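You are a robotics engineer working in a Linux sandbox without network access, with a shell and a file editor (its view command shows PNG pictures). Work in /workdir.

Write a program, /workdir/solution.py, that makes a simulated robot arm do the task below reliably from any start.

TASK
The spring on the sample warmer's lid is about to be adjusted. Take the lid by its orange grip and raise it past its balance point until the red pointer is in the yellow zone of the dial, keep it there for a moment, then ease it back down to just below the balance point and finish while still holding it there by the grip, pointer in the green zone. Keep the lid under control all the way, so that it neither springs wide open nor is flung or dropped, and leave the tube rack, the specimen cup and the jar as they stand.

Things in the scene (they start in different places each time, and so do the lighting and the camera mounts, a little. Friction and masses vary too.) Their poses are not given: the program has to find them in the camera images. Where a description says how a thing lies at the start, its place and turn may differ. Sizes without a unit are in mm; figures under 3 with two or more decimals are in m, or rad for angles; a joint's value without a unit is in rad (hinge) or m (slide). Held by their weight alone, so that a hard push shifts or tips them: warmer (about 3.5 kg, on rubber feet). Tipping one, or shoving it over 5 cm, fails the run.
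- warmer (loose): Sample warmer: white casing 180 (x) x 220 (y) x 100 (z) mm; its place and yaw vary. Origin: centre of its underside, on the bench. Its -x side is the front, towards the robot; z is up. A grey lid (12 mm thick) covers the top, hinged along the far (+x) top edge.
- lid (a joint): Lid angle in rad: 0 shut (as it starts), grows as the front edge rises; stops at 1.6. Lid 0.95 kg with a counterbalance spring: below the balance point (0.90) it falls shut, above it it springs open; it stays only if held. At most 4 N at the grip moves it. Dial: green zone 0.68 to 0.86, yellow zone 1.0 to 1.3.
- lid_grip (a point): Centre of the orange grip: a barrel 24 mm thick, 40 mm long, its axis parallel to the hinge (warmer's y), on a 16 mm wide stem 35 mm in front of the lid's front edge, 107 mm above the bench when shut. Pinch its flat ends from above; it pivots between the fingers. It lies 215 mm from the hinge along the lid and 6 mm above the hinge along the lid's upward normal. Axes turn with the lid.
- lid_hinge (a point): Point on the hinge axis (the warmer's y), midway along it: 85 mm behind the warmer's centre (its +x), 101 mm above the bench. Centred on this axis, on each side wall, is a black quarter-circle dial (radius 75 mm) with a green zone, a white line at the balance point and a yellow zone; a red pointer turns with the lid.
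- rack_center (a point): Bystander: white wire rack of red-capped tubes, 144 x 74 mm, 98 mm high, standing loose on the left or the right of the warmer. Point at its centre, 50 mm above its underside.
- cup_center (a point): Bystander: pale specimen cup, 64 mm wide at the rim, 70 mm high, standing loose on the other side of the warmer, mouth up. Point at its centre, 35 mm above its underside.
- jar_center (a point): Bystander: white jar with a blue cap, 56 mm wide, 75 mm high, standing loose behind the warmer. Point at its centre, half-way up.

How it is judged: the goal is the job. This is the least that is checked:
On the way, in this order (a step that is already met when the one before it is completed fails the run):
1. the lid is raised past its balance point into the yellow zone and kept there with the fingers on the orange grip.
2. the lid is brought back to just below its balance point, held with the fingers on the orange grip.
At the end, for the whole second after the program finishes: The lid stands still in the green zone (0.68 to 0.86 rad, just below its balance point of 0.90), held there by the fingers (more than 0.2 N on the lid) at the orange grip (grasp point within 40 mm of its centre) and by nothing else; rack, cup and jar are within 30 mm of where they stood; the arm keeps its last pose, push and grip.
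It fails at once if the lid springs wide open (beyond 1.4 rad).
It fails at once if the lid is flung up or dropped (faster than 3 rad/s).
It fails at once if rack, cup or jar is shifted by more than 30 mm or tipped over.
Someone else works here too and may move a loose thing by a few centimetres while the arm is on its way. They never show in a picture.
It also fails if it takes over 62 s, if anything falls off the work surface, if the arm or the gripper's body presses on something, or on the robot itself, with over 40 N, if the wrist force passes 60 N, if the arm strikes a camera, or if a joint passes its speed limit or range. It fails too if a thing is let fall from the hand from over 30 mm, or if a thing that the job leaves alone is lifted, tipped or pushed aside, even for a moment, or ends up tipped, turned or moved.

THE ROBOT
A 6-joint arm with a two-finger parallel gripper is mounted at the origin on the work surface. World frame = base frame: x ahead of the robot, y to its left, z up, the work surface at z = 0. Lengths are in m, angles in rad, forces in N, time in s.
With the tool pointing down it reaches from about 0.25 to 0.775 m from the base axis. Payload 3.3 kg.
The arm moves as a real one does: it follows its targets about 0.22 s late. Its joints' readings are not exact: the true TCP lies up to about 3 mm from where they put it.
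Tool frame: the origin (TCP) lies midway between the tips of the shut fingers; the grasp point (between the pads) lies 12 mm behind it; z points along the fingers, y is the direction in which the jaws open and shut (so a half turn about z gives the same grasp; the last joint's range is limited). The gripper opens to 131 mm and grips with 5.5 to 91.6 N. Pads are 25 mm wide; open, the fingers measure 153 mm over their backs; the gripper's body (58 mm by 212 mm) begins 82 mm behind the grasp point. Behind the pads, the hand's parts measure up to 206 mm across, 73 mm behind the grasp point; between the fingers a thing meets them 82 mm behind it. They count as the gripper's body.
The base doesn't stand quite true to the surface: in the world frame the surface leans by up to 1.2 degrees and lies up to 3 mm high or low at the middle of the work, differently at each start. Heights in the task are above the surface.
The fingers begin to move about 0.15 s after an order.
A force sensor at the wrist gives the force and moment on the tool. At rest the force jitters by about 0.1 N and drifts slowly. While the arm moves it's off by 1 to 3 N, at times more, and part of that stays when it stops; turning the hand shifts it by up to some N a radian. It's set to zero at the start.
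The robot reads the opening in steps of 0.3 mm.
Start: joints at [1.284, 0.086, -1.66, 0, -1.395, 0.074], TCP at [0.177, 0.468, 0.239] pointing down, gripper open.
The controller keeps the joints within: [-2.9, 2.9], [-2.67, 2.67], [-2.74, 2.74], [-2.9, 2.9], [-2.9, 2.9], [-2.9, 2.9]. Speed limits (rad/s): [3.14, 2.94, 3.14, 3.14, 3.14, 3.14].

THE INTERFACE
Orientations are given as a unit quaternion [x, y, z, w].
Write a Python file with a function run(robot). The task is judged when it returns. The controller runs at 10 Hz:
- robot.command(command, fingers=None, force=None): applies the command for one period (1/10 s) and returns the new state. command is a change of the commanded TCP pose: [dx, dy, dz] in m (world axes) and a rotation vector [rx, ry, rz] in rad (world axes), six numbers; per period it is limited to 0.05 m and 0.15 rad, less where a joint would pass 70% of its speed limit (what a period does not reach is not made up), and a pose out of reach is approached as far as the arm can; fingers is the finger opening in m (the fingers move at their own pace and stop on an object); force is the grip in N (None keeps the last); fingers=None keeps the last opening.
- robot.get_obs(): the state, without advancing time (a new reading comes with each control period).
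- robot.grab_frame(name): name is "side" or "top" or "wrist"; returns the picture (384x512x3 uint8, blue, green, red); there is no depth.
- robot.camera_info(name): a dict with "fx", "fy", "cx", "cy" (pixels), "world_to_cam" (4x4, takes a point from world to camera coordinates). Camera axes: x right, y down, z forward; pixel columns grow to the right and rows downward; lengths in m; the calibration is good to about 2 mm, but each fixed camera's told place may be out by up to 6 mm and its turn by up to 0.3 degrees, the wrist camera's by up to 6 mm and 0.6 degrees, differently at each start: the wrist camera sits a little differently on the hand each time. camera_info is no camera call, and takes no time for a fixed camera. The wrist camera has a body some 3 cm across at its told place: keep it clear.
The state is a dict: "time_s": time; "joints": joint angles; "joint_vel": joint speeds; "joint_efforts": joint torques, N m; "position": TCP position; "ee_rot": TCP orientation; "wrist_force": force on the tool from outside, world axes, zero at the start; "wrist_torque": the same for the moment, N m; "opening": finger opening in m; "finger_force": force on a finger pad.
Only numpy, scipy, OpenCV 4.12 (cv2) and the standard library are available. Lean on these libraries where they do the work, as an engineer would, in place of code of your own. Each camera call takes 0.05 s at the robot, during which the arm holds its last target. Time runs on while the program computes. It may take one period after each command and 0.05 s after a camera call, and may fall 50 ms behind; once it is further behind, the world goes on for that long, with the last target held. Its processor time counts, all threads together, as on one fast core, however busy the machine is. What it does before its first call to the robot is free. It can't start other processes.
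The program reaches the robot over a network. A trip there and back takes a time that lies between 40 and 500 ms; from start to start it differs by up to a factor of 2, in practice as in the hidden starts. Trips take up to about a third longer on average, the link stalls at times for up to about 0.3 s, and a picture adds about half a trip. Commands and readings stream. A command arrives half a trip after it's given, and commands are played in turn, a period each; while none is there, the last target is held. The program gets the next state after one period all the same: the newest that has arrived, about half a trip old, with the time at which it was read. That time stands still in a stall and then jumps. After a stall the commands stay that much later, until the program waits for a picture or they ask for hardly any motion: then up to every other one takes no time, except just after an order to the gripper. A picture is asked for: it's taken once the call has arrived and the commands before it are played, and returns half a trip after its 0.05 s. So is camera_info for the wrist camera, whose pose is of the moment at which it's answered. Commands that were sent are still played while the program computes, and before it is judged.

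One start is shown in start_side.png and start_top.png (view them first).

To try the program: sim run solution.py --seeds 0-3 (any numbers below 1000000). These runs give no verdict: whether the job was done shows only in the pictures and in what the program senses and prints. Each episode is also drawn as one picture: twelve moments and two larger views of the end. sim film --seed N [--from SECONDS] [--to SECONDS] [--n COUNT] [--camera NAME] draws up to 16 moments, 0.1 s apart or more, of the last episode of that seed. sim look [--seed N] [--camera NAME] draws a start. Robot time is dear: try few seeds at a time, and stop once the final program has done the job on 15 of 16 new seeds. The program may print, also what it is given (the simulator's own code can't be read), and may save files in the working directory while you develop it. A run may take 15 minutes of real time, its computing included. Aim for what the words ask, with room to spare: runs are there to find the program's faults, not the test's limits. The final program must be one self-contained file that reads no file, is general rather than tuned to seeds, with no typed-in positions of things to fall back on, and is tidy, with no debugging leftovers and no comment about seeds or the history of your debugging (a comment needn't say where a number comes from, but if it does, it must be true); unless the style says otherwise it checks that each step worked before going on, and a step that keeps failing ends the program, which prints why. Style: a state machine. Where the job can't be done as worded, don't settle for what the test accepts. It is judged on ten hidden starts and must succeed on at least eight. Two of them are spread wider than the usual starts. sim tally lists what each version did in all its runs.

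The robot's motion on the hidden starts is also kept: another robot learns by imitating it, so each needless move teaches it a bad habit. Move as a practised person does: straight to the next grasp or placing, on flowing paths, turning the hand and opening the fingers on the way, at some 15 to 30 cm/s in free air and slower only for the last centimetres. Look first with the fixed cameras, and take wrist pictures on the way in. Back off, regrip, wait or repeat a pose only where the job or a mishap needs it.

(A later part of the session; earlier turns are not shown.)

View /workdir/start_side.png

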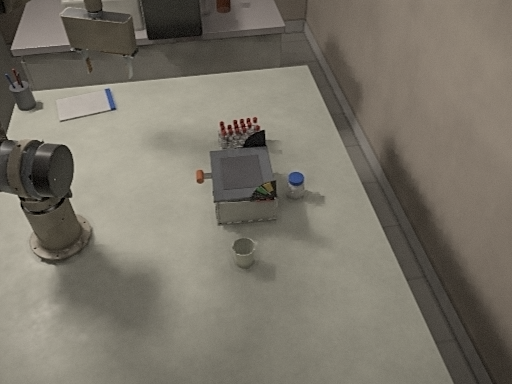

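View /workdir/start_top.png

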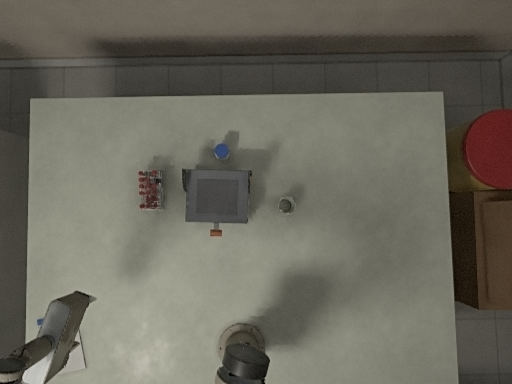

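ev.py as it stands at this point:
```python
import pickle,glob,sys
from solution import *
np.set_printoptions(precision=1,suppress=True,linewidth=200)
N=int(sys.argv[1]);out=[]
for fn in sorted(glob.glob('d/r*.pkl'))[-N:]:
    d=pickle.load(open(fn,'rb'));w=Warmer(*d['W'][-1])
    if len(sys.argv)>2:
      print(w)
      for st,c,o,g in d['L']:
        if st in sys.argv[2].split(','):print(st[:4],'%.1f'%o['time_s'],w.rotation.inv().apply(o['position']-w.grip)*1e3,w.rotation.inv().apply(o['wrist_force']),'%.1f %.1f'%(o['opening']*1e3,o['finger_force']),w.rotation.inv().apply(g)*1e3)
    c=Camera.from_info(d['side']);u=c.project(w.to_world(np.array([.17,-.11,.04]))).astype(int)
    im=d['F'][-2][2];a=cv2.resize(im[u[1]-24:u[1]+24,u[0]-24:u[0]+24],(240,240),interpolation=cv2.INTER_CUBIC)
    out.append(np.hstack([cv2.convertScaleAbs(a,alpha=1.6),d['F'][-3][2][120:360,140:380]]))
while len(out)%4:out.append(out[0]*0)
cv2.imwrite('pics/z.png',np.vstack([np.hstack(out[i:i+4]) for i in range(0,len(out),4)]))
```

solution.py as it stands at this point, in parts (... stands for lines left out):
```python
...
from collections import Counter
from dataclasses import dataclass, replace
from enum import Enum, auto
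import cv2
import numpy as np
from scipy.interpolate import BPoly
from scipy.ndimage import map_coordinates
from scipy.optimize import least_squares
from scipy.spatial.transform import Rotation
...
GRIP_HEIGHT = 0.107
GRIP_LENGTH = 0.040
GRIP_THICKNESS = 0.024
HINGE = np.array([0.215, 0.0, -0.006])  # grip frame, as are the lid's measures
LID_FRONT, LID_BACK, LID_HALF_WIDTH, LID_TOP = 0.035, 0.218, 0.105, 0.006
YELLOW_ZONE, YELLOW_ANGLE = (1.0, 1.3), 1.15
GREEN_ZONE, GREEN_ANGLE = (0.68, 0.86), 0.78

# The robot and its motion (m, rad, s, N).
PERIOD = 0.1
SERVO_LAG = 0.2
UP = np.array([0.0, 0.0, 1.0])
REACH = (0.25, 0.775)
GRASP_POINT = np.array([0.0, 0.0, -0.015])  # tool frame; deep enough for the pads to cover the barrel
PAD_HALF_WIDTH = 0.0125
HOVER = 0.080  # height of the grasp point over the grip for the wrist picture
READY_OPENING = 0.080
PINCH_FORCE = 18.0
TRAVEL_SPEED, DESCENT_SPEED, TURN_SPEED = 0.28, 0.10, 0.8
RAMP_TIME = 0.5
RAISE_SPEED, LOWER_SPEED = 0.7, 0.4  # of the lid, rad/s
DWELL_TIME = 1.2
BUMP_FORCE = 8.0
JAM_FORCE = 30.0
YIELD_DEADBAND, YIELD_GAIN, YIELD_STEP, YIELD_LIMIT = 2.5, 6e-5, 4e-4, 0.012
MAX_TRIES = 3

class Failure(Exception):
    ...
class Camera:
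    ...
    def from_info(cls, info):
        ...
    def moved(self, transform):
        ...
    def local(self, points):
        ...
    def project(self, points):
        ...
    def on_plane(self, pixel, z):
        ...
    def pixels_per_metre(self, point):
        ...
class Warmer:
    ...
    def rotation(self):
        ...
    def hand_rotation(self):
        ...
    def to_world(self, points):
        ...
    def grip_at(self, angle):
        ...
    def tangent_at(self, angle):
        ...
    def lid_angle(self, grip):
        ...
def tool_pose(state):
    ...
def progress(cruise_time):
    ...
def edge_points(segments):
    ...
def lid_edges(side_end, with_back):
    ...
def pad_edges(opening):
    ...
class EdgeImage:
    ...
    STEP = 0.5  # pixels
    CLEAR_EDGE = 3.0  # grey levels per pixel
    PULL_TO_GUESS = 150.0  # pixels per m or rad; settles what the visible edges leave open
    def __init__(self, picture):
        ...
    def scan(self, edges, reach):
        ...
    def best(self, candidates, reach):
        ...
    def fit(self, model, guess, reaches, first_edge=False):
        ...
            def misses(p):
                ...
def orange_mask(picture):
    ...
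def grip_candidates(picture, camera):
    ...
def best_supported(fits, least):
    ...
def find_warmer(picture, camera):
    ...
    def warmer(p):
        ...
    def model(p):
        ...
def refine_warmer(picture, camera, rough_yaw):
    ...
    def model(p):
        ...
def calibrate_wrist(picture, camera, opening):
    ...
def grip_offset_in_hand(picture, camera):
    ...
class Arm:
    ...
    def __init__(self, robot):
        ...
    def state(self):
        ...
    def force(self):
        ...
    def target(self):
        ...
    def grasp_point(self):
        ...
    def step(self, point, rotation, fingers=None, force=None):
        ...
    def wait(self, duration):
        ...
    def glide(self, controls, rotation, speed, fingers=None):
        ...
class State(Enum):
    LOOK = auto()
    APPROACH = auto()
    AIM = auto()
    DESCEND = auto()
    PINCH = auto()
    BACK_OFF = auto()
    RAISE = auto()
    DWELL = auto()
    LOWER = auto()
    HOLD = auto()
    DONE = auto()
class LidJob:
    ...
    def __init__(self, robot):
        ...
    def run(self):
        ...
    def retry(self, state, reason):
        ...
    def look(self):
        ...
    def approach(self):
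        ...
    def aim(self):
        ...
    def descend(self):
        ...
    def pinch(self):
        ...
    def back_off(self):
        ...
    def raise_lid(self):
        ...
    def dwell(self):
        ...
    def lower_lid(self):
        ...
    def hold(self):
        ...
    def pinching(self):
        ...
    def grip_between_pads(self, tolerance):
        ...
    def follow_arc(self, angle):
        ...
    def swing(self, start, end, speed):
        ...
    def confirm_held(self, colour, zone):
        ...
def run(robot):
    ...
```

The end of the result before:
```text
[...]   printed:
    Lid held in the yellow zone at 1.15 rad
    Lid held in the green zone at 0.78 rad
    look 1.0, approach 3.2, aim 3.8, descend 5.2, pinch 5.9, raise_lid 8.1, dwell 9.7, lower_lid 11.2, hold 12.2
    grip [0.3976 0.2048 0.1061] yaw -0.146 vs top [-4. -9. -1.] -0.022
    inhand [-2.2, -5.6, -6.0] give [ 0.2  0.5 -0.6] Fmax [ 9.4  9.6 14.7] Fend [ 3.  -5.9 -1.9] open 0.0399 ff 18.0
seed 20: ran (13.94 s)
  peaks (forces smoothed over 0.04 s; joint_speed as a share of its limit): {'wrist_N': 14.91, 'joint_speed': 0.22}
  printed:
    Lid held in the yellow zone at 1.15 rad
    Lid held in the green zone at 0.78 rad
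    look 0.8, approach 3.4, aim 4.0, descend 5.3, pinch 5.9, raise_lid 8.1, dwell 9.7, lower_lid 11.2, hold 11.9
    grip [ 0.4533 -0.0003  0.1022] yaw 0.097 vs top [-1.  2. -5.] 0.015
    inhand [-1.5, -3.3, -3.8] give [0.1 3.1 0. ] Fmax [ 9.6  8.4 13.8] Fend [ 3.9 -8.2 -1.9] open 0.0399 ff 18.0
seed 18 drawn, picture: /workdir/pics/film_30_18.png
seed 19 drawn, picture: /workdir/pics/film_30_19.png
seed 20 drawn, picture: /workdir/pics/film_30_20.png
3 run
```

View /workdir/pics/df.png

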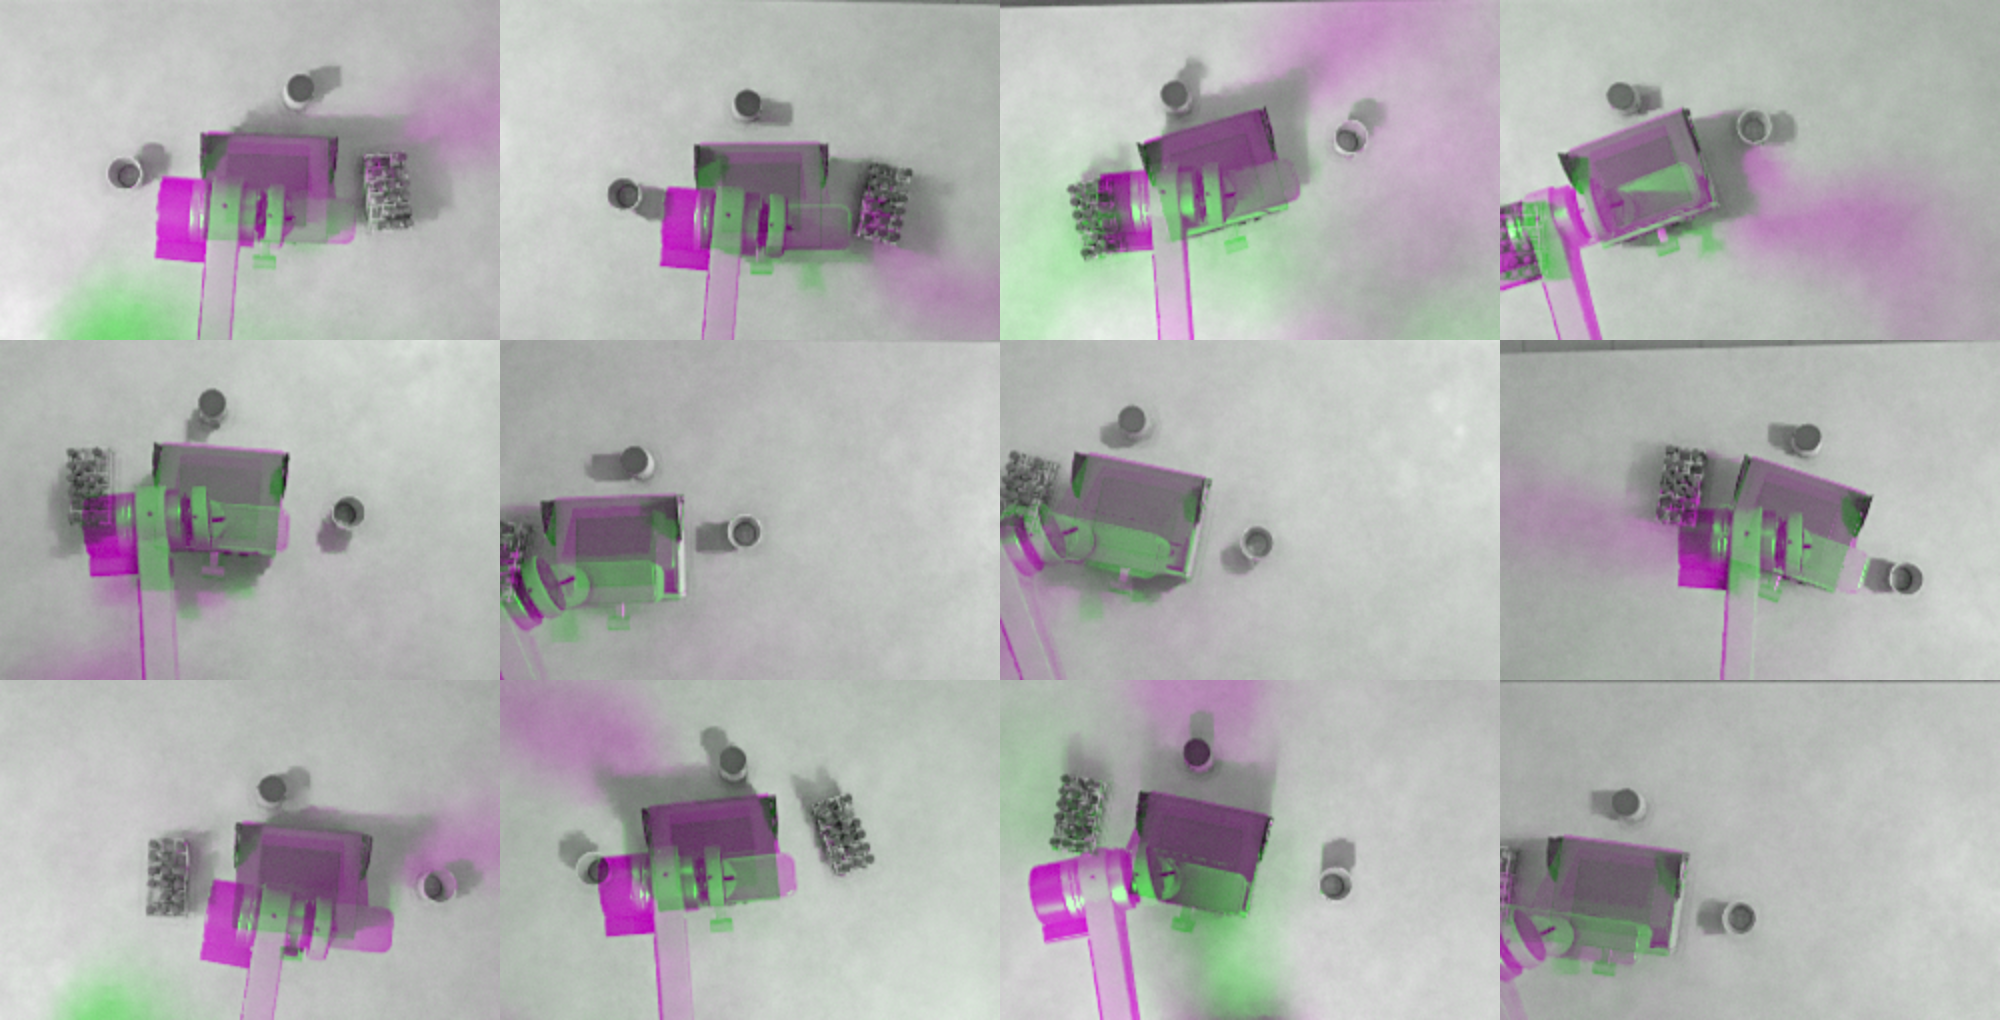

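```bash
cd /workdir; python3 ev.py 3 pinch,raise_lid,dwell,lower_lid,hold | head -115; python3 ev.py 12
```

View /workdir/pics/z.png

```text
Warmer(grip=array([ 0.5, -0. ,  0.1]), yaw=np.float64(0.09705457716516566))
pinc 5.4 [-0.1  0.2 -3.6] [ 0.2  0.1 -0.3] 80.1 0.0 [0. 0. 0.]
pinc 5.9 [  0.3   0.4 -14.1] [ 0.3 -5.4  0.4] 39.9 18.0 [0. 0. 0.]
rais 6.0 [  0.3   0.2 -14.2] [0.3 0.3 1.2] 39.9 18.0 [-0.  -0.2  0. ]
rais 6.1 [  0.3   0.2 -14.2] [-0.4  0.5  1.8] 39.9 18.0 [-0.  -0.2  0. ]
rais 6.2 [  0.3   0.2 -14.3] [0.1 0.4 2. ] 39.9 18.0 [-0.  -0.2  0. ]
rais 6.3 [  0.3   0.2 -14.3] [0.1 0.5 2.1] 39.9 18.0 [-0.  -0.2  0. ]
rais 6.4 [  0.2   0.2 -14.3] [2.9 0.4 1.5] 39.9 18.0 [-0.  -0.2  0. ]
rais 6.5 [  0.2   0.2 -11.8] [ 9.   0.8 -2.9] 39.9 18.0 [-0.  -0.2  0. ]
rais 6.6 [ 0.2  0.3 -6. ] [ 6.6  2.8 -3.1] 39.9 18.0 [ 0.4 -0.1 -0.1]
rais 6.7 [0.7 0.3 3.7] [ 3.4  6.5 -2.9] 39.9 18.0 [ 0.6  0.  -0.2]
rais 6.8 [ 2.4  0.5 17.7] [-0.   7.2 -2.7] 39.9 18.0 [ 0.8  0.3 -0.3]
rais 6.9 [ 4.9  0.7 30.7] [-4.3  7.3 -1.5] 39.9 18.0 [ 0.8  0.6 -0.3]
rais 7.0 [ 8.1  0.8 42.5] [-7.1  6.1  0.6] 39.9 18.0 [ 0.7  0.9 -0.3]
rais 7.1 [12.1  0.9 53.9] [-8.7  5.8 -0.2] 39.9 18.0 [ 0.5  1.2 -0.1]
rais 7.2 [18.   1.  67.9] [-8.3  6.1  1.6] 39.9 18.0 [0.3 1.5 0.1]
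rais 7.3 [26.4  1.3 84.1] [-9.6  5.4  2.3] 39.9 18.0 [0.1 1.7 0.3]
rais 7.4 [33.4  1.5 95.7] [-9.4  5.2  4. ] 39.9 18.0 [-0.1  2.   0.5]
rais 7.5 [ 39.7   1.7 104.7] [-9.3  4.5  4.8] 39.9 18.0 [-0.3  2.2  0.8]
rais 7.6 [ 52.1   2.1 120.3] [-7.4  4.3  4.6] 39.9 18.0 [-0.5  2.4  1.1]
rais 7.7 [ 62.4   2.3 131.2] [-6.9  4.6  4.8] 39.9 18.0 [-0.7  2.6  1.4]
rais 7.8 [ 73.3   2.5 141.5] [-5.5  4.8  4.7] 39.9 18.0 [-0.8  2.8  1.7]
rais 7.9 [ 84.8   2.8 151. ] [-4.9  4.7  3.8] 39.9 18.0 [-0.9  3.   1.9]
rais 8.0 [ 95.7   3.  158.8] [-3.1  4.7  3.6] 39.9 18.0 [-1.   3.2  2.1]
rais 8.1 [106.2   3.2 165.5] [-2.   4.3  3.7] 39.9 18.0 [-1.1  3.4  2.3]
dwel 8.2 [116.1   3.3 171.1] [-0.7  3.7  2.9] 39.9 18.0 [-1.1  3.4  2.3]
dwel 8.3 [123.9   3.5 175. ] [-0.1  2.7  0.3] 39.9 18.0 [-1.1  3.4  2.3]
dwel 8.4 [128.1   3.6 177. ] [ 2.   1.4 -3. ] 39.9 18.0 [-1.1  3.4  2.3]
dwel 8.5 [130.1   3.6 178. ] [ 3.7  0.9 -7.2] 39.9 18.1 [-1.1  3.4  2.3]
dwel 8.6 [130.9   3.7 178.4] [  5.3   0.2 -11.3] 39.9 18.1 [-1.1  3.4  2.3]
dwel 8.7 [131.4   3.7 178.7] [  6.1   0.2 -13.7] 39.9 18.1 [-1.1  3.4  2.3]
dwel 8.8 [131.4   3.7 178.7] [  6.1  -0.  -13.6] 39.9 18.1 [-1.1  3.4  2.3]
dwel 8.9 [131.5   3.7 178.7] [  6.1  -0.1 -13.7] 39.9 18.1 [-1.1  3.4  2.3]
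dwel 9.0 [131.5   3.7 178.7] [  6.2  -0.1 -13.7] 39.9 18.1 [-1.1  3.4  2.3]
dwel 9.1 [131.5   3.7 178.7] [  6.2  -0.1 -13.8] 39.9 18.1 [-1.1  3.4  2.3]
dwel 9.2 [131.5   3.7 178.7] [  6.2  -0.1 -13.7] 39.9 18.1 [-1.1  3.4  2.3]
dwel 9.3 [131.5   3.7 178.7] [  6.2  -0.1 -13.7] 39.9 18.1 [-1.1  3.4  2.3]
lowe 9.8 [131.5   3.7 178.7] [  6.1  -0.1 -13.7] 39.9 18.1 [-0.9  3.4  1.9]
lowe 9.9 [131.5   3.7 178.7] [  6.2  -0.1 -13.7] 39.9 18.1 [-0.8  3.4  1.5]
lowe 10.0 [131.5   3.7 178.7] [  6.3  -0.1 -13.7] 39.9 18.1 [-0.6  3.4  1.2]
lowe 10.1 [131.5   3.7 178.7] [  6.1  -0.1 -13.7] 39.9 18.1 [-0.4  3.4  0.8]
lowe 10.2 [131.5   3.7 178.7] [  6.2  -0.1 -13.5] 39.9 18.1 [-0.2  3.4  0.5]
lowe 10.3 [129.9   3.6 177.9] [ 3.8  1.  -2.4] 39.9 18.0 [-0.   3.4  0.1]
lowe 10.4 [125.7   3.6 176. ] [ 3.2  0.5 -0. ] 39.9 18.0 [0.1 3.4 0. ]
lowe 10.5 [120.5   3.5 173.4] [ 3.4  0.1 -0.7] 39.9 18.0 [0.1 3.4 0. ]
lowe 10.6 [115.3   3.4 170.7] [ 3.   0.1 -0.1] 39.9 18.0 [0.1 3.4 0. ]
lowe 10.7 [108.8   3.3 167.1] [ 2.1 -0.4  0. ] 39.9 18.0 [0.1 3.4 0. ]
lowe 10.8 [101.1   3.2 162.3] [ 1.6 -1.6  0.9] 39.9 18.0 [0.1 3.4 0. ]
lowe 10.9 [ 95.7   3.1 158.7] [ 1.2 -2.8  1.6] 39.9 18.0 [0.1 3.4 0. ]
lowe 11.0 [ 88.7   3.1 153.7] [ 1.1 -4.5  1.1] 39.9 18.0 [0.1 3.4 0. ]
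lowe 11.1 [ 82.6   3.  148.9] [ 0.9 -6.5  0.5] 39.9 18.0 [0.1 3.3 0. ]
lowe 11.2 [ 77.5   2.9 144.6] [ 2.1 -6.7  0.1] 39.9 18.0 [0.1 3.1 0. ]
hold 11.3 [ 73.6   2.8 141.2] [ 2.6 -7.3 -0.9] 39.9 18.0 [0.1 3.1 0. ]
hold 11.4 [ 69.8   2.7 137.8] [ 3.9 -8.1 -2. ] 39.9 18.0 [0.1 3.1 0. ]
hold 11.5 [ 67.8   2.7 135.9] [ 4.1 -8.4 -2.5] 39.9 18.0 [0.1 3.1 0. ]
hold 11.6 [ 67.1   2.7 135.2] [ 3.9 -8.2 -1.9] 39.9 18.0 [0.1 3.1 0. ]
Warmer(grip=array([0.4, 0.1, 0.1]), yaw=np.float64(-0.19236248473914377))
pinc 5.4 [-0.   0.2 -1.1] [ 0.1 -0.1 -0.5] 80.1 0.0 [0. 0. 0.]
pinc 5.9 [  0.3   0.2 -14. ] [-0.   0.1  0. ] 49.1 0.0 [0. 0. 0.]
pinc 6.0 [  0.3   0.3 -14.2] [-1.1  2.9  1.1] 39.9 18.0 [0. 0. 0.]
rais 6.2 [  0.3   0.3 -14.2] [-0.8  3.1  1.5] 39.9 18.0 [-0.  0.  0.]
rais 6.2 [  0.3   0.3 -14.3] [-1.5  2.9  1.8] 39.9 18.0 [-0.   0.1  0. ]
rais 6.3 [  0.3   0.3 -14.3] [-1.2  3.1  2.2] 39.9 18.0 [-0.1  0.1  0. ]
rais 6.5 [  0.3   0.3 -14.3] [-1.1  3.1  2.2] 39.9 18.0 [-0.1  0.2  0. ]
rais 6.5 [  0.3   0.3 -14.3] [-1.2  3.1  2.1] 39.9 18.0 [-0.1  0.2  0. ]
rais 6.6 [  0.2   0.3 -14.2] [4.6 5.5 0.3] 39.9 18.0 [-0.2  0.3  0. ]
rais 6.8 [ 0.2  0.2 -9.7] [ 7.5  5.1 -3.6] 39.9 18.0 [-0.   0.5 -0. ]
rais 6.9 [ 0.5  0.1 -1.1] [ 4.2  6.6 -3.7] 39.9 18.0 [ 0.3  0.7 -0.2]
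rais 6.9 [1.3 0.1 8.2] [ 1.3  6.6 -3.4] 39.9 18.0 [ 0.5  1.  -0.2]
rais 7.0 [ 3.1 -0.  20.7] [-2.9  6.9 -3. ] 39.9 18.0 [ 0.6  1.2 -0.3]
rais 7.2 [ 6.3 -0.1 35.2] [-6.4  6.6 -1. ] 39.9 18.0 [ 0.6  1.5 -0.3]
rais 7.3 [ 9.7 -0.1 47. ] [-8.9  4.7  0.2] 39.9 18.0 [ 0.4  1.7 -0.2]
rais 7.3 [13.6 -0.1 57.8] [-9.8  3.3  0.3] 39.9 18.0 [0.2 1.9 0. ]
rais 7.5 [21.1 -0.  74.5] [-9.7 -0.8  2.6] 39.9 18.0 [-0.   2.1  0.3]
rais 7.6 [28.3  0.  87.8] [-10.5  -3.1   3.1] 39.9 18.0 [-0.3  2.   0.5]
rais 7.7 [ 36.1   0.1 100.1] [-10.9  -4.9   5. ] 39.9 18.0 [-0.5  1.9  0.8]
rais 7.8 [ 44.    0.1 110.9] [-10.5  -5.2   5.8] 39.9 17.9 [-0.7  1.7  1.1]
rais 7.8 [ 50.3   0.1 118.6] [-10.7  -6.2   6.2] 39.9 17.9 [-0.9  1.5  1.4]
rais 8.0 [ 64.1   0.2 133.3] [-9.5 -6.9  6.7] 39.9 18.0 [-1.   1.3  1.7]
rais 8.1 [ 76.2   0.3 144.2] [-6.6 -5.5  6.3] 39.9 18.0 [-1.2  1.1  2. ]
rais 8.2 [ 88.    0.3 153.5] [-6.  -4.6  6.5] 39.9 18.0 [-1.3  0.9  2.3]
rais 8.3 [ 99.8   0.4 161.7] [-4.8 -3.9  5.9] 39.9 18.0 [-1.5  0.7  2.7]
dwel 8.4 [110.8   0.5 168.3] [-3.2 -3.   5. ] 39.9 18.0 [-1.5  0.7  2.7]
dwel 8.5 [119.7   0.5 173. ] [-1.9 -1.   3.6] 39.9 18.0 [-1.5  0.7  2.7]
dwel 8.5 [124.5   0.5 175.4] [ 0.2 -0.8  0.3] 39.9 18.0 [-1.5  0.7  2.7]
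dwel 8.7 [128.8   0.5 177.5] [ 2.2  0.6 -5.1] 39.9 18.0 [-1.5  0.7  2.7]
dwel 8.8 [130.3   0.5 178.3] [  4.6   1.1 -10.3] 39.9 18.0 [-1.5  0.7  2.7]
dwel 8.8 [130.8   0.5 178.6] [  6.2   1.4 -13.7] 39.9 18.0 [-1.5  0.7  2.7]
dwel 8.9 [131.1   0.5 178.7] [  6.4   1.  -14.3] 39.9 18.0 [-1.5  0.7  2.7]
dwel 9.1 [131.2   0.5 178.8] [  6.4   1.1 -14.5] 39.9 18.0 [-1.5  0.7  2.7]
dwel 9.2 [131.3   0.5 178.8] [  6.6   0.9 -14.7] 39.9 18.0 [-1.5  0.7  2.7]
dwel 9.2 [131.3   0.5 178.8] [  6.6   1.  -14.7] 39.9 18.0 [-1.5  0.7  2.7]
dwel 9.4 [131.3   0.5 178.8] [  6.5   0.9 -14.7] 39.9 18.0 [-1.5  0.7  2.7]
dwel 9.4 [131.3   0.5 178.8] [  6.5   0.9 -14.6] 39.9 18.0 [-1.5  0.7  2.7]
lowe 10.0 [131.3   0.5 178.8] [  6.6   1.  -14.7] 39.9 18.0 [-1.3  0.7  2.3]
lowe 10.1 [131.3   0.5 178.8] [  6.5   0.9 -14.6] 39.9 18.0 [-1.1  0.7  1.9]
lowe 10.2 [131.3   0.5 178.8] [  6.6   0.9 -14.6] 39.9 18.0 [-1.   0.8  1.6]
lowe 10.3 [131.3   0.5 178.8] [  6.5   0.9 -14.7] 39.9 18.0 [-0.8  0.8  1.2]
lowe 10.3 [131.3   0.5 178.8] [  6.6   1.  -14.6] 39.9 18.0 [-0.6  0.8  0.9]
lowe 10.5 [130.8   0.5 178.4] [ 2.1  2.7 -2.7] 39.9 18.0 [-0.4  0.8  0.5]
lowe 10.6 [128.1   0.4 177.2] [ 2.7  7.2 -0.8] 39.9 18.0 [-0.3  0.9  0.5]
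lowe 10.7 [124.5   0.3 175.5] [ 2.9  8.  -0.5] 39.9 18.0 [-0.3  1.2  0.4]
lowe 10.7 [121.    0.3 173.8] [2.5 7.8 0.1] 39.9 18.0 [-0.2  1.5  0.3]
lowe 10.9 [113.3   0.3 169.7] [2.1 7.3 1.8] 39.9 18.0 [-0.2  1.8  0.3]
lowe 11.0 [106.2   0.2 165.5] [1.5 5.7 0.7] 39.9 18.0 [-0.2  2.1  0.3]
lowe 11.1 [ 99.2   0.2 161.1] [2.2 4.3 1. ] 39.9 18.0 [-0.2  2.3  0.3]
lowe 11.2 [ 93.5   0.3 157.1] [ 1.1 -0.2  2.1] 39.9 18.0 [-0.2  2.4  0.3]
lowe 11.3 [ 86.8   0.3 152.1] [ 1.4 -2.2  1.5] 39.9 18.0 [-0.2  2.4  0.3]
lowe 11.4 [ 80.2   0.4 146.9] [ 2.4 -5.3 -0.6] 39.9 18.0 [-0.2  2.4  0.3]
hold 11.5 [ 75.5   0.3 142.8] [ 3.6 -6.1 -2.4] 39.9 18.0 [-0.2  2.4  0.3]
hold 11.6 [ 71.7   0.3 139.5] [ 4.6 -6.7 -3.1] 39.9 18.0 [-0.2  2.4  0.3]
hold 11.7 [ 69.2   0.3 137.2] [ 5.  -7.1 -3.2] 39.9 18.0 [-0.2  2.4  0.3]
hold 11.8 [ 67.5   0.3 135.5] [ 5.1 -7.1 -3.8] 39.9 18.0 [-0.2  2.4  0.3]
Warmer(grip=array([0.4, 0.2, 0.1]), yaw=np.float64(-0.145803155388195))
pinc 5.3 [0.1 0.2 0.8] [ 0.3 -0.1  0.4] 80.1 0.0 [0. 0. 0.]
```

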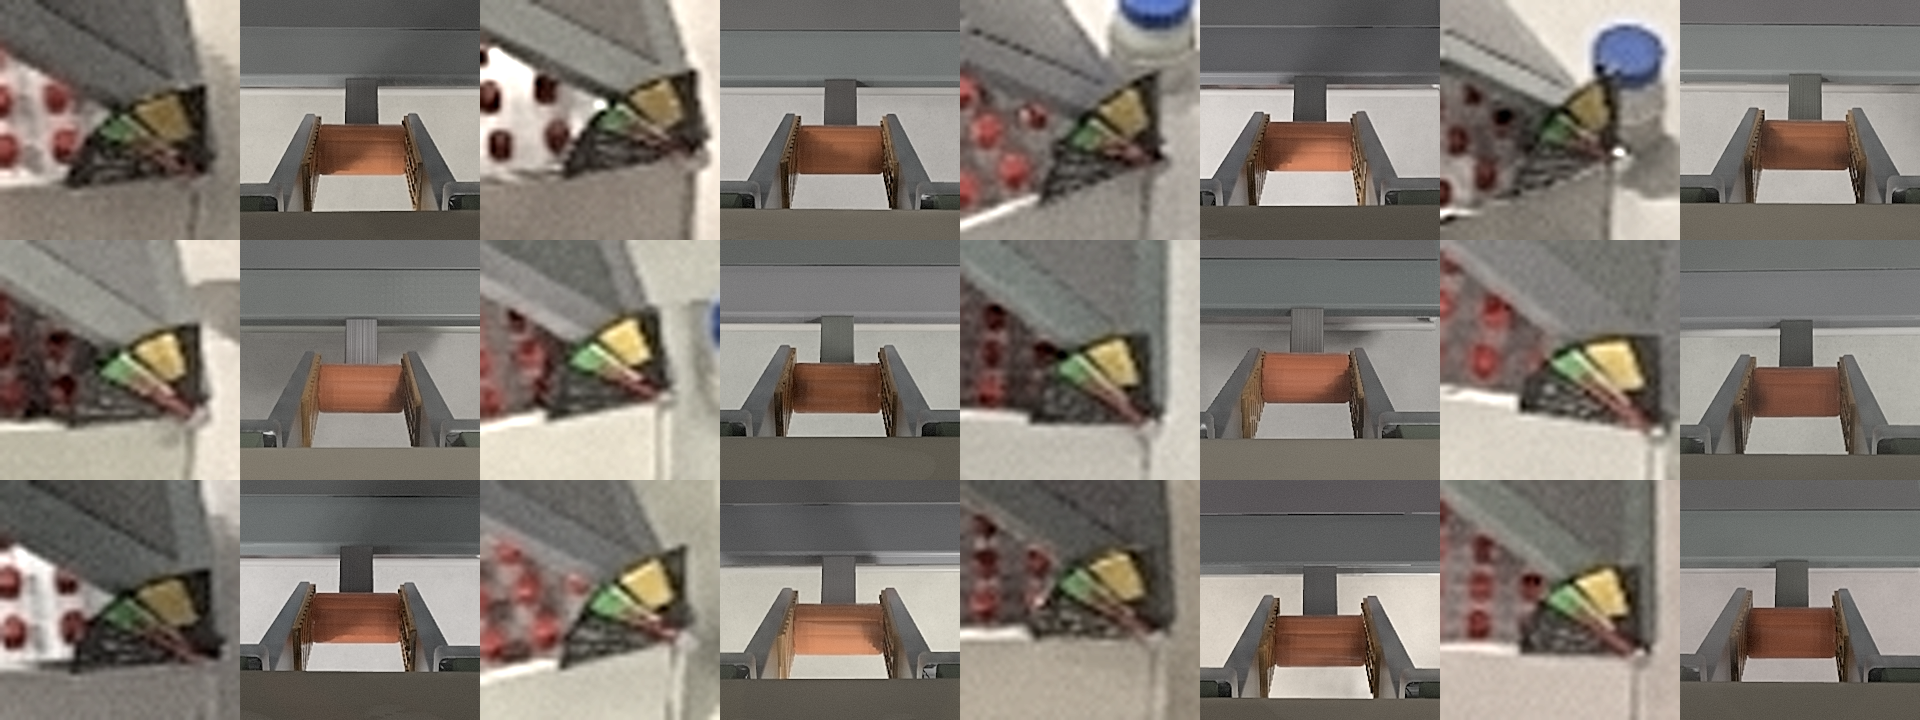

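```bash
cd /workdir; python3 - <<'E'
s=open('solution.py').read()
def rep(a,b):
    global s
    assert s.count(a)==1,a
    s=s.replace(a,b)
rep('-0.015])  # tool frame; deep enough for the pads to cover the barrel','-0.012])  # tool frame')
rep('= 0.7, 0.4','= 0.6, 0.4')
open('solution.py','w').write(s)
E
sim run solution.py --seeds 100-107 | grep -v drawn
```

```text
seed 100: ran (13.57 s)
  peaks (forces smoothed over 0.04 s; joint_speed as a share of its limit): {'wrist_N': 14.17, 'joint_speed': 0.21}
  printed:
    Lid held in the yellow zone at 1.15 rad
    Lid held in the green zone at 0.78 rad
seed 101: ran (13.77 s)
  peaks (forces smoothed over 0.04 s; joint_speed as a share of its limit): {'wrist_N': 11.24, 'joint_speed': 0.22}
  printed:
    Lid held in the yellow zone at 1.15 rad
    Lid held in the green zone at 0.79 rad
seed 102: ran (13.9 s)
  peaks (forces smoothed over 0.04 s; joint_speed as a share of its limit): {'wrist_N': 13.63, 'joint_speed': 0.22}
  printed:
    Lid held in the yellow zone at 1.15 rad
    Lid held in the green zone at 0.79 rad
seed 103: ran (14.41 s)
  peaks (forces smoothed over 0.04 s; joint_speed as a share of its limit): {'wrist_N': 12.07, 'joint_speed': 0.25}
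  printed:
    Lid held in the yellow zone at 1.15 rad
    Lid held in the green zone at 0.78 rad
seed 104: ran (12.81 s)
  peaks (forces smoothed over 0.04 s; joint_speed as a share of its limit): {'wrist_N': 12.42, 'joint_speed': 0.21}
  printed:
    Lid held in the yellow zone at 1.16 rad
    Lid held in the green zone at 0.78 rad
seed 105: ran (13.3 s)
  peaks (forces smoothed over 0.04 s; joint_speed as a share of its limit): {'wrist_N': 13.23, 'joint_speed': 0.21}
  printed:
    Lid held in the yellow zone at 1.16 rad
    Lid held in the green zone at 0.79 rad
seed 106: ran (14.07 s)
  peaks (forces smoothed over 0.04 s; joint_speed as a share of its limit): {'wrist_N': 11.78, 'joint_speed': 0.27}
  printed:
    Lid held in the yellow zone at 1.16 rad
    Lid held in the green zone at 0.78 rad
seed 107: ran (14.28 s)
  peaks (forces smoothed over 0.04 s; joint_speed as a share of its limit): {'wrist_N': 10.29, 'joint_speed': 0.22}
  printed:
    Lid held in the yellow zone at 1.16 rad
    Lid held in the green zone at 0.79 rad
8 run
```

```bash
cd /workdir; sim run solution.py --seeds 108-115 | grep -v drawn; sim film --seed 106 --from 9.5 --to 14 --n 2 --camera side; ls pics; python3 - <<'E'
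import cv2,glob,numpy as np
I=[]
for s in range(100,116):
    f=glob.glob(f'pics/film_*_{s}.png')
    f=[x for x in map(cv2.imread,f) if x.shape[0]>1000]
    if not f: print('none',s);I.append(np.zeros((450,480,3),np.uint8));continue
    m=f[0];c=lambda r,k:cv2.resize(m[r*225+55:r*225+190,k*300+80:k*300+224],(240,225),interpolation=cv2.INTER_CUBIC)
    I.append(np.vstack([np.hstack([c(0,0),c(2,0)]),np.hstack([c(2,3),cv2.resize(m[675:,60:540],(240,225))])]))
cv2.imwrite('pics/z.png',np.vstack([np.hstack(I[i:i+4]) for i in range(0,16,4)]))
E
```

View /workdir/pics/z.png

```text
seed 108: ran (13.08 s)
  peaks (forces smoothed over 0.04 s; joint_speed as a share of its limit): {'wrist_N': 14.07, 'joint_speed': 0.2}
  printed:
    Lid held in the yellow zone at 1.15 rad
    Lid held in the green zone at 0.79 rad
seed 109: ran (12.99 s)
  peaks (forces smoothed over 0.04 s; joint_speed as a share of its limit): {'wrist_N': 15.32, 'joint_speed': 0.2}
  printed:
    Lid held in the yellow zone at 1.16 rad
    Lid held in the green zone at 0.79 rad
seed 110: ran (13.86 s)
  peaks (forces smoothed over 0.04 s; joint_speed as a share of its limit): {'wrist_N': 11.08, 'joint_speed': 0.22}
  printed:
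    Lid held in the yellow zone at 1.16 rad
    Lid held in the green zone at 0.79 rad
seed 111: ran (14.36 s)
  peaks (forces smoothed over 0.04 s; joint_speed as a share of its limit): {'wrist_N': 13.49, 'joint_speed': 0.26}
  printed:
    Lid held in the yellow zone at 1.16 rad
    Lid held in the green zone at 0.79 rad
seed 112: ran (13.35 s)
  peaks (forces smoothed over 0.04 s; joint_speed as a share of its limit): {'wrist_N': 14.43, 'joint_speed': 0.22}
  printed:
    Lid held in the yellow zone at 1.15 rad
    Lid held in the green zone at 0.78 rad
seed 113: ran (14.07 s)
  peaks (forces smoothed over 0.04 s; joint_speed as a share of its limit): {'wrist_N': 13.45, 'joint_speed': 0.23}
  printed:
    Lid held in the yellow zone at 1.16 rad
    Lid held in the green zone at 0.79 rad
seed 114: ran (13.63 s)
  peaks (forces smoothed over 0.04 s; joint_speed as a share of its limit): {'wrist_N': 11.46, 'joint_speed': 0.22}
  printed:
    Lid held in the yellow zone at 1.15 rad
    Lid held in the green zone at 0.79 rad
seed 115: ran (14.18 s)
  peaks (forces smoothed over 0.04 s; joint_speed as a share of its limit): {'wrist_N': 11.64, 'joint_speed': 0.23}
  printed:
    Lid held in the yellow zone at 1.16 rad
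    Lid held in the green zone at 0.79 rad
8 run
picture: /workdir/pics/part_0_106.png
df.png
film_18_4.png
film_18_5.png
film_18_6.png
film_18_7.png
film_18_8.png
film_18_9.png
film_21_0.png
film_21_1.png
film_21_2.png
film_26_12.png
film_26_13.png
film_26_14.png
film_26_15.png
film_26_16.png
film_27_17.png
film_30_18.png
film_30_19.png
film_30_20.png
film_38_100.png
film_38_101.png
film_38_102.png
film_38_103.png
film_38_104.png
film_38_105.png
film_38_106.png
film_38_107.png
film_46_108.png
film_46_109.png
film_46_110.png
film_46_111.png
film_46_112.png
film_46_113.png
film_46_114.png
film_46_115.png
look_1.png
look_2.png
look_3.png
look_4.png
m_side.png
m_top.png
m_w.png
part_0_106.png
z.png
```

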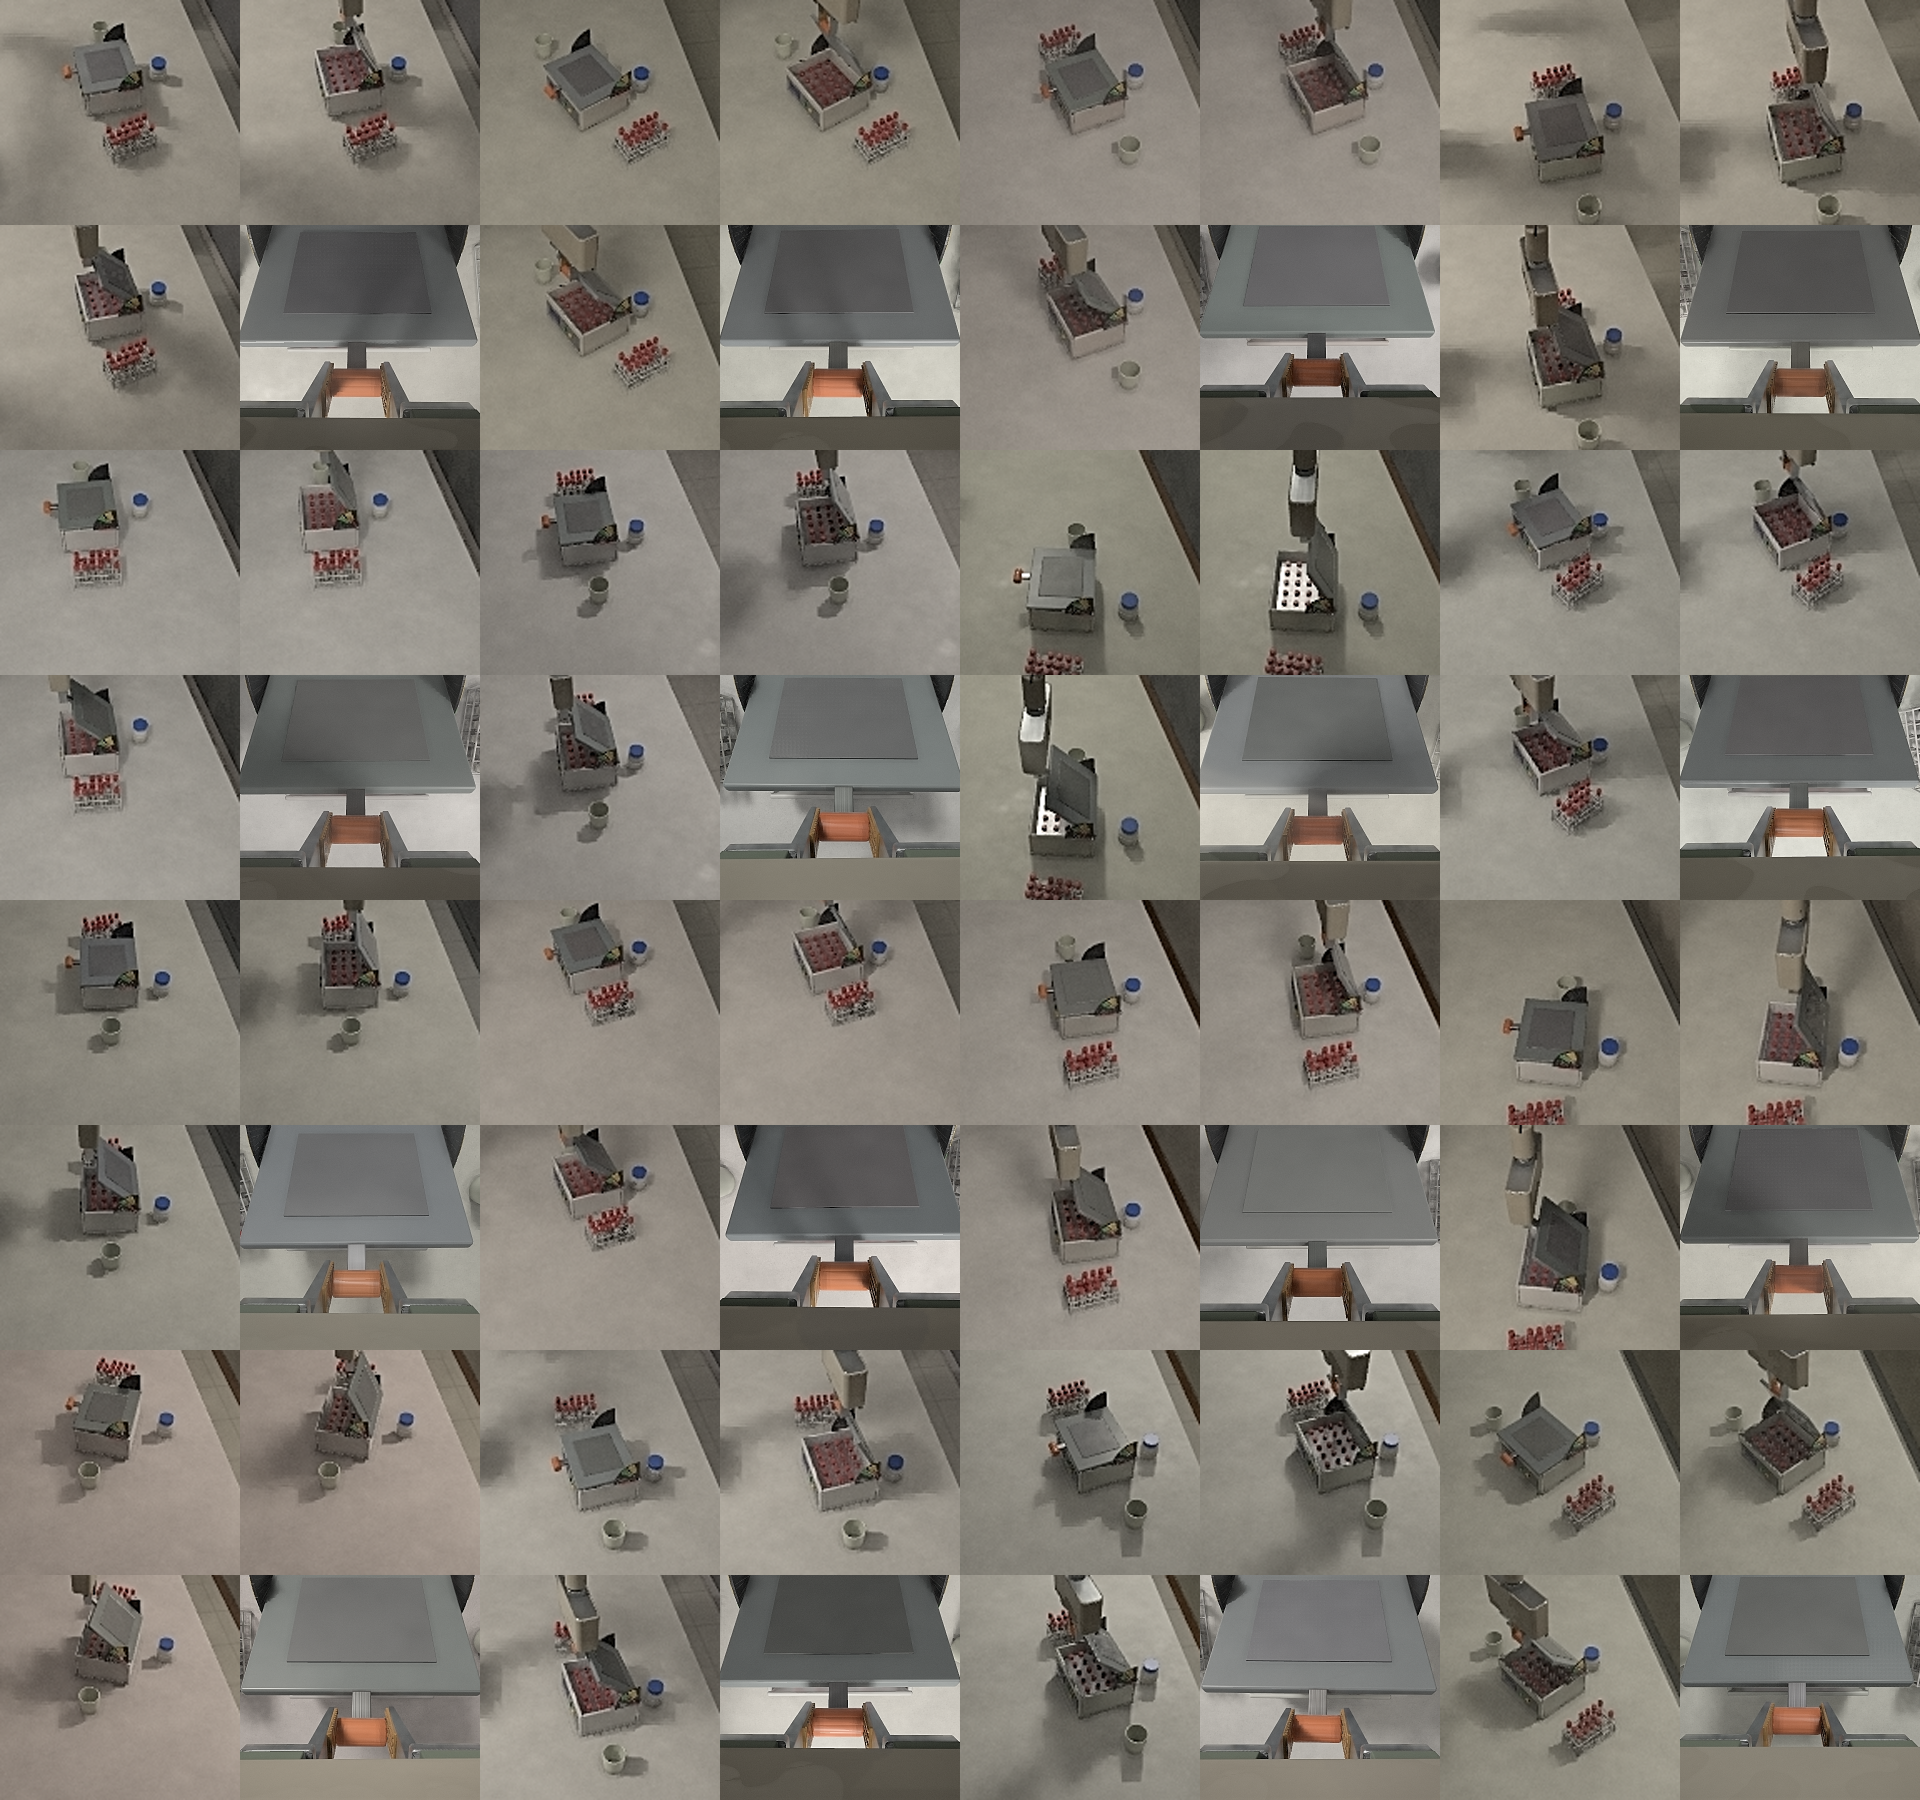

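```bash
cd /workdir; sim tally; grep -n -i -E 'seed|open\(|pickle|debug' solution.py; sed -n '/^class LidJob/,/def raise_lid/p' solution.py; python3 -c "
import cv2,numpy as np
m=cv2.imread('pics/part_0_106.png');print(m.shape)
cv2.imwrite('pics/z.png',cv2.convertScaleAbs(cv2.resize(m,None,fx=2000/m.shape[1],fy=2000/m.shape[1],interpolation=cv2.INTER_CUBIC),alpha=1.4))"
```

View /workdir/pics/z.png

```text
version 1, probe.py: 1 runs, on seeds 0; peak wrist force 0 N, highest fall 0 mm, largest shift of a thing to be left alone 0 mm
version 2, probe.py: 11 runs, on seeds 1-11; peak wrist force 0 N, highest fall 0 mm, largest shift of a thing to be left alone 0 mm
version 3, v0.py: 6 runs, on seeds 4-9; peak wrist force 2 N, highest fall 0 mm, largest shift of a thing to be left alone 0 mm
version 4, dev.py: 3 runs, on seeds 0-2; peak wrist force 12 N, highest fall 0 mm, largest shift of a thing to be left alone 0 mm
version 5, dev2.py: 5 runs, on seeds 12-16; peak wrist force 15 N, highest fall 0 mm, largest shift of a thing to be left alone 0 mm
version 6, dev2.py: 1 runs, on seeds 17; peak wrist force 16 N, highest fall 0 mm, largest shift of a thing to be left alone 0 mm
version 7, dev.py: 3 runs, on seeds 18-20; peak wrist force 16 N, highest fall 0 mm, largest shift of a thing to be left alone 0 mm
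version 8, solution.py as it stands: 16 runs, on seeds 100-115; peak wrist force 15 N, highest fall 0 mm, largest shift of a thing to be left alone 0 mm
class LidJob:
    """One method per state; each checks its own result and returns the next state."""

    def __init__(self, robot):
        self.robot = robot
        self.arm = Arm(robot)
        self.wrist = None  # the wrist camera, in the tool frame
        self.warmer = None
        self.free_force = np.zeros(3)  # force reading with nothing touched
        self.give = np.zeros(3)  # how far the hand has yielded from the ideal arc
        self.setbacks = Counter()

    def run(self):
        handlers = {
            State.LOOK: self.look, State.APPROACH: self.approach, State.AIM: self.aim,
            State.DESCEND: self.descend, State.PINCH: self.pinch, State.BACK_OFF: self.back_off,
            State.RAISE: self.raise_lid, State.DWELL: self.dwell, State.LOWER: self.lower_lid,
            State.HOLD: self.hold,
        }
        state = State.LOOK
        try:
            while state is not State.DONE:
                state = handlers[state]()
        except Failure as failure:
            print(f"Stopped in {state.name}: {failure}")

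    def retry(self, state, reason):
        self.setbacks[reason] += 1
        if self.setbacks[reason] >= MAX_TRIES:
            raise Failure(f"{reason} ({MAX_TRIES} tries)")
        print(f"Trying again from {state.name}: {reason}")
        return state

    def look(self):
        for name in ("top", "side"):
            camera = Camera.from_info(self.robot.camera_info(name))
            self.warmer = find_warmer(self.robot.grab_frame(name), camera)
            if self.warmer is not None:
                break
        else:
            return self.retry(State.LOOK, "the fixed cameras do not show the warmer")
        if self.wrist is None:
            told = Camera.from_info(self.robot.camera_info("wrist"))
            on_hand = told.moved(np.linalg.inv(tool_pose(self.arm.state)))
            self.wrist = calibrate_wrist(self.robot.grab_frame("wrist"), on_hand,
                                         self.arm.state["opening"])
        if self.wrist is None:
            return self.retry(State.LOOK, "the wrist camera does not show the pads")
        return State.APPROACH

    def approach(self):
        hover = self.warmer.grip + HOVER * UP
        lift = min(0.10, 0.25 * np.linalg.norm(hover - self.arm.target))
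        if not self.arm.glide([hover + lift * UP, hover], self.warmer.hand_rotation, TRAVEL_SPEED):
            return self.retry(State.BACK_OFF, "the hand met something on the way in")
        return State.AIM

    def aim(self):
        self.arm.wait(SERVO_LAG)
        picture = self.robot.grab_frame("wrist")
        warmer = refine_warmer(picture, self.wrist.moved(tool_pose(self.arm.state)), self.warmer.yaw)
        if warmer is None:
            return self.retry(State.LOOK, "the wrist camera does not show the grip and the lid")
        self.warmer = warmer
        self.free_force = self.arm.force
        return State.DESCEND

    def descend(self):
        grip = self.warmer.grip
        above = np.append(grip[:2], self.arm.target[2])
        controls = [above - 0.010 * UP, above - 0.020 * UP, grip]
        if not self.arm.glide(controls, self.warmer.hand_rotation, DESCENT_SPEED, READY_OPENING):
            return self.retry(State.BACK_OFF, "the fingers met something on the way down")
        return State.PINCH

    def pinch(self):
        self.give = np.zeros(3)
        self.arm.step(self.arm.target, self.arm.rotation, fingers=0.0, force=PINCH_FORCE)
        if not self.grip_between_pads(tolerance=0.007):
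            return self.retry(State.BACK_OFF, "the grip is not between the pads")
        for _ in range(round(2.5 / PERIOD)):
            if self.pinching():
                return State.RAISE
            self.follow_arc(0.0)
        return self.retry(State.BACK_OFF, "the fingers did not shut on the grip's ends")

    def back_off(self):
        above = np.append(self.arm.target[:2], max(self.arm.grasp_point[2] + 0.02,
                                                   self.warmer.grip[2] + HOVER))
        self.arm.step(self.arm.grasp_point, self.arm.rotation, fingers=READY_OPENING)
        self.arm.wait(0.4)
        self.arm.glide([above], self.arm.rotation, TRAVEL_SPEED / 2)
        return State.AIM

    def raise_lid(self):
(450, 1200, 3)
```

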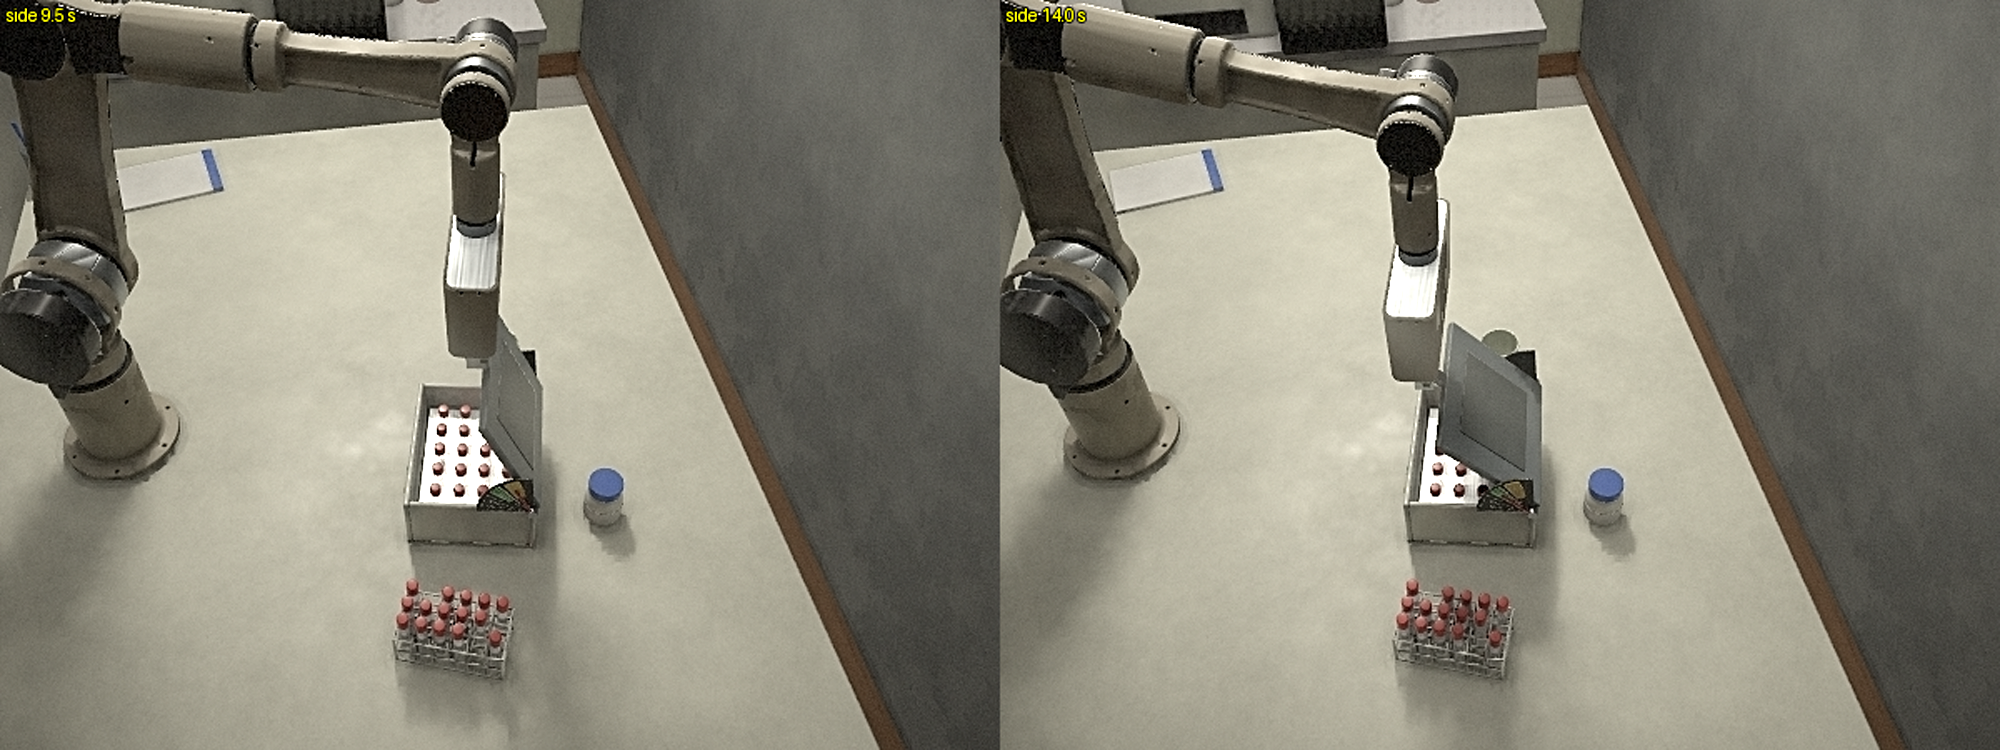

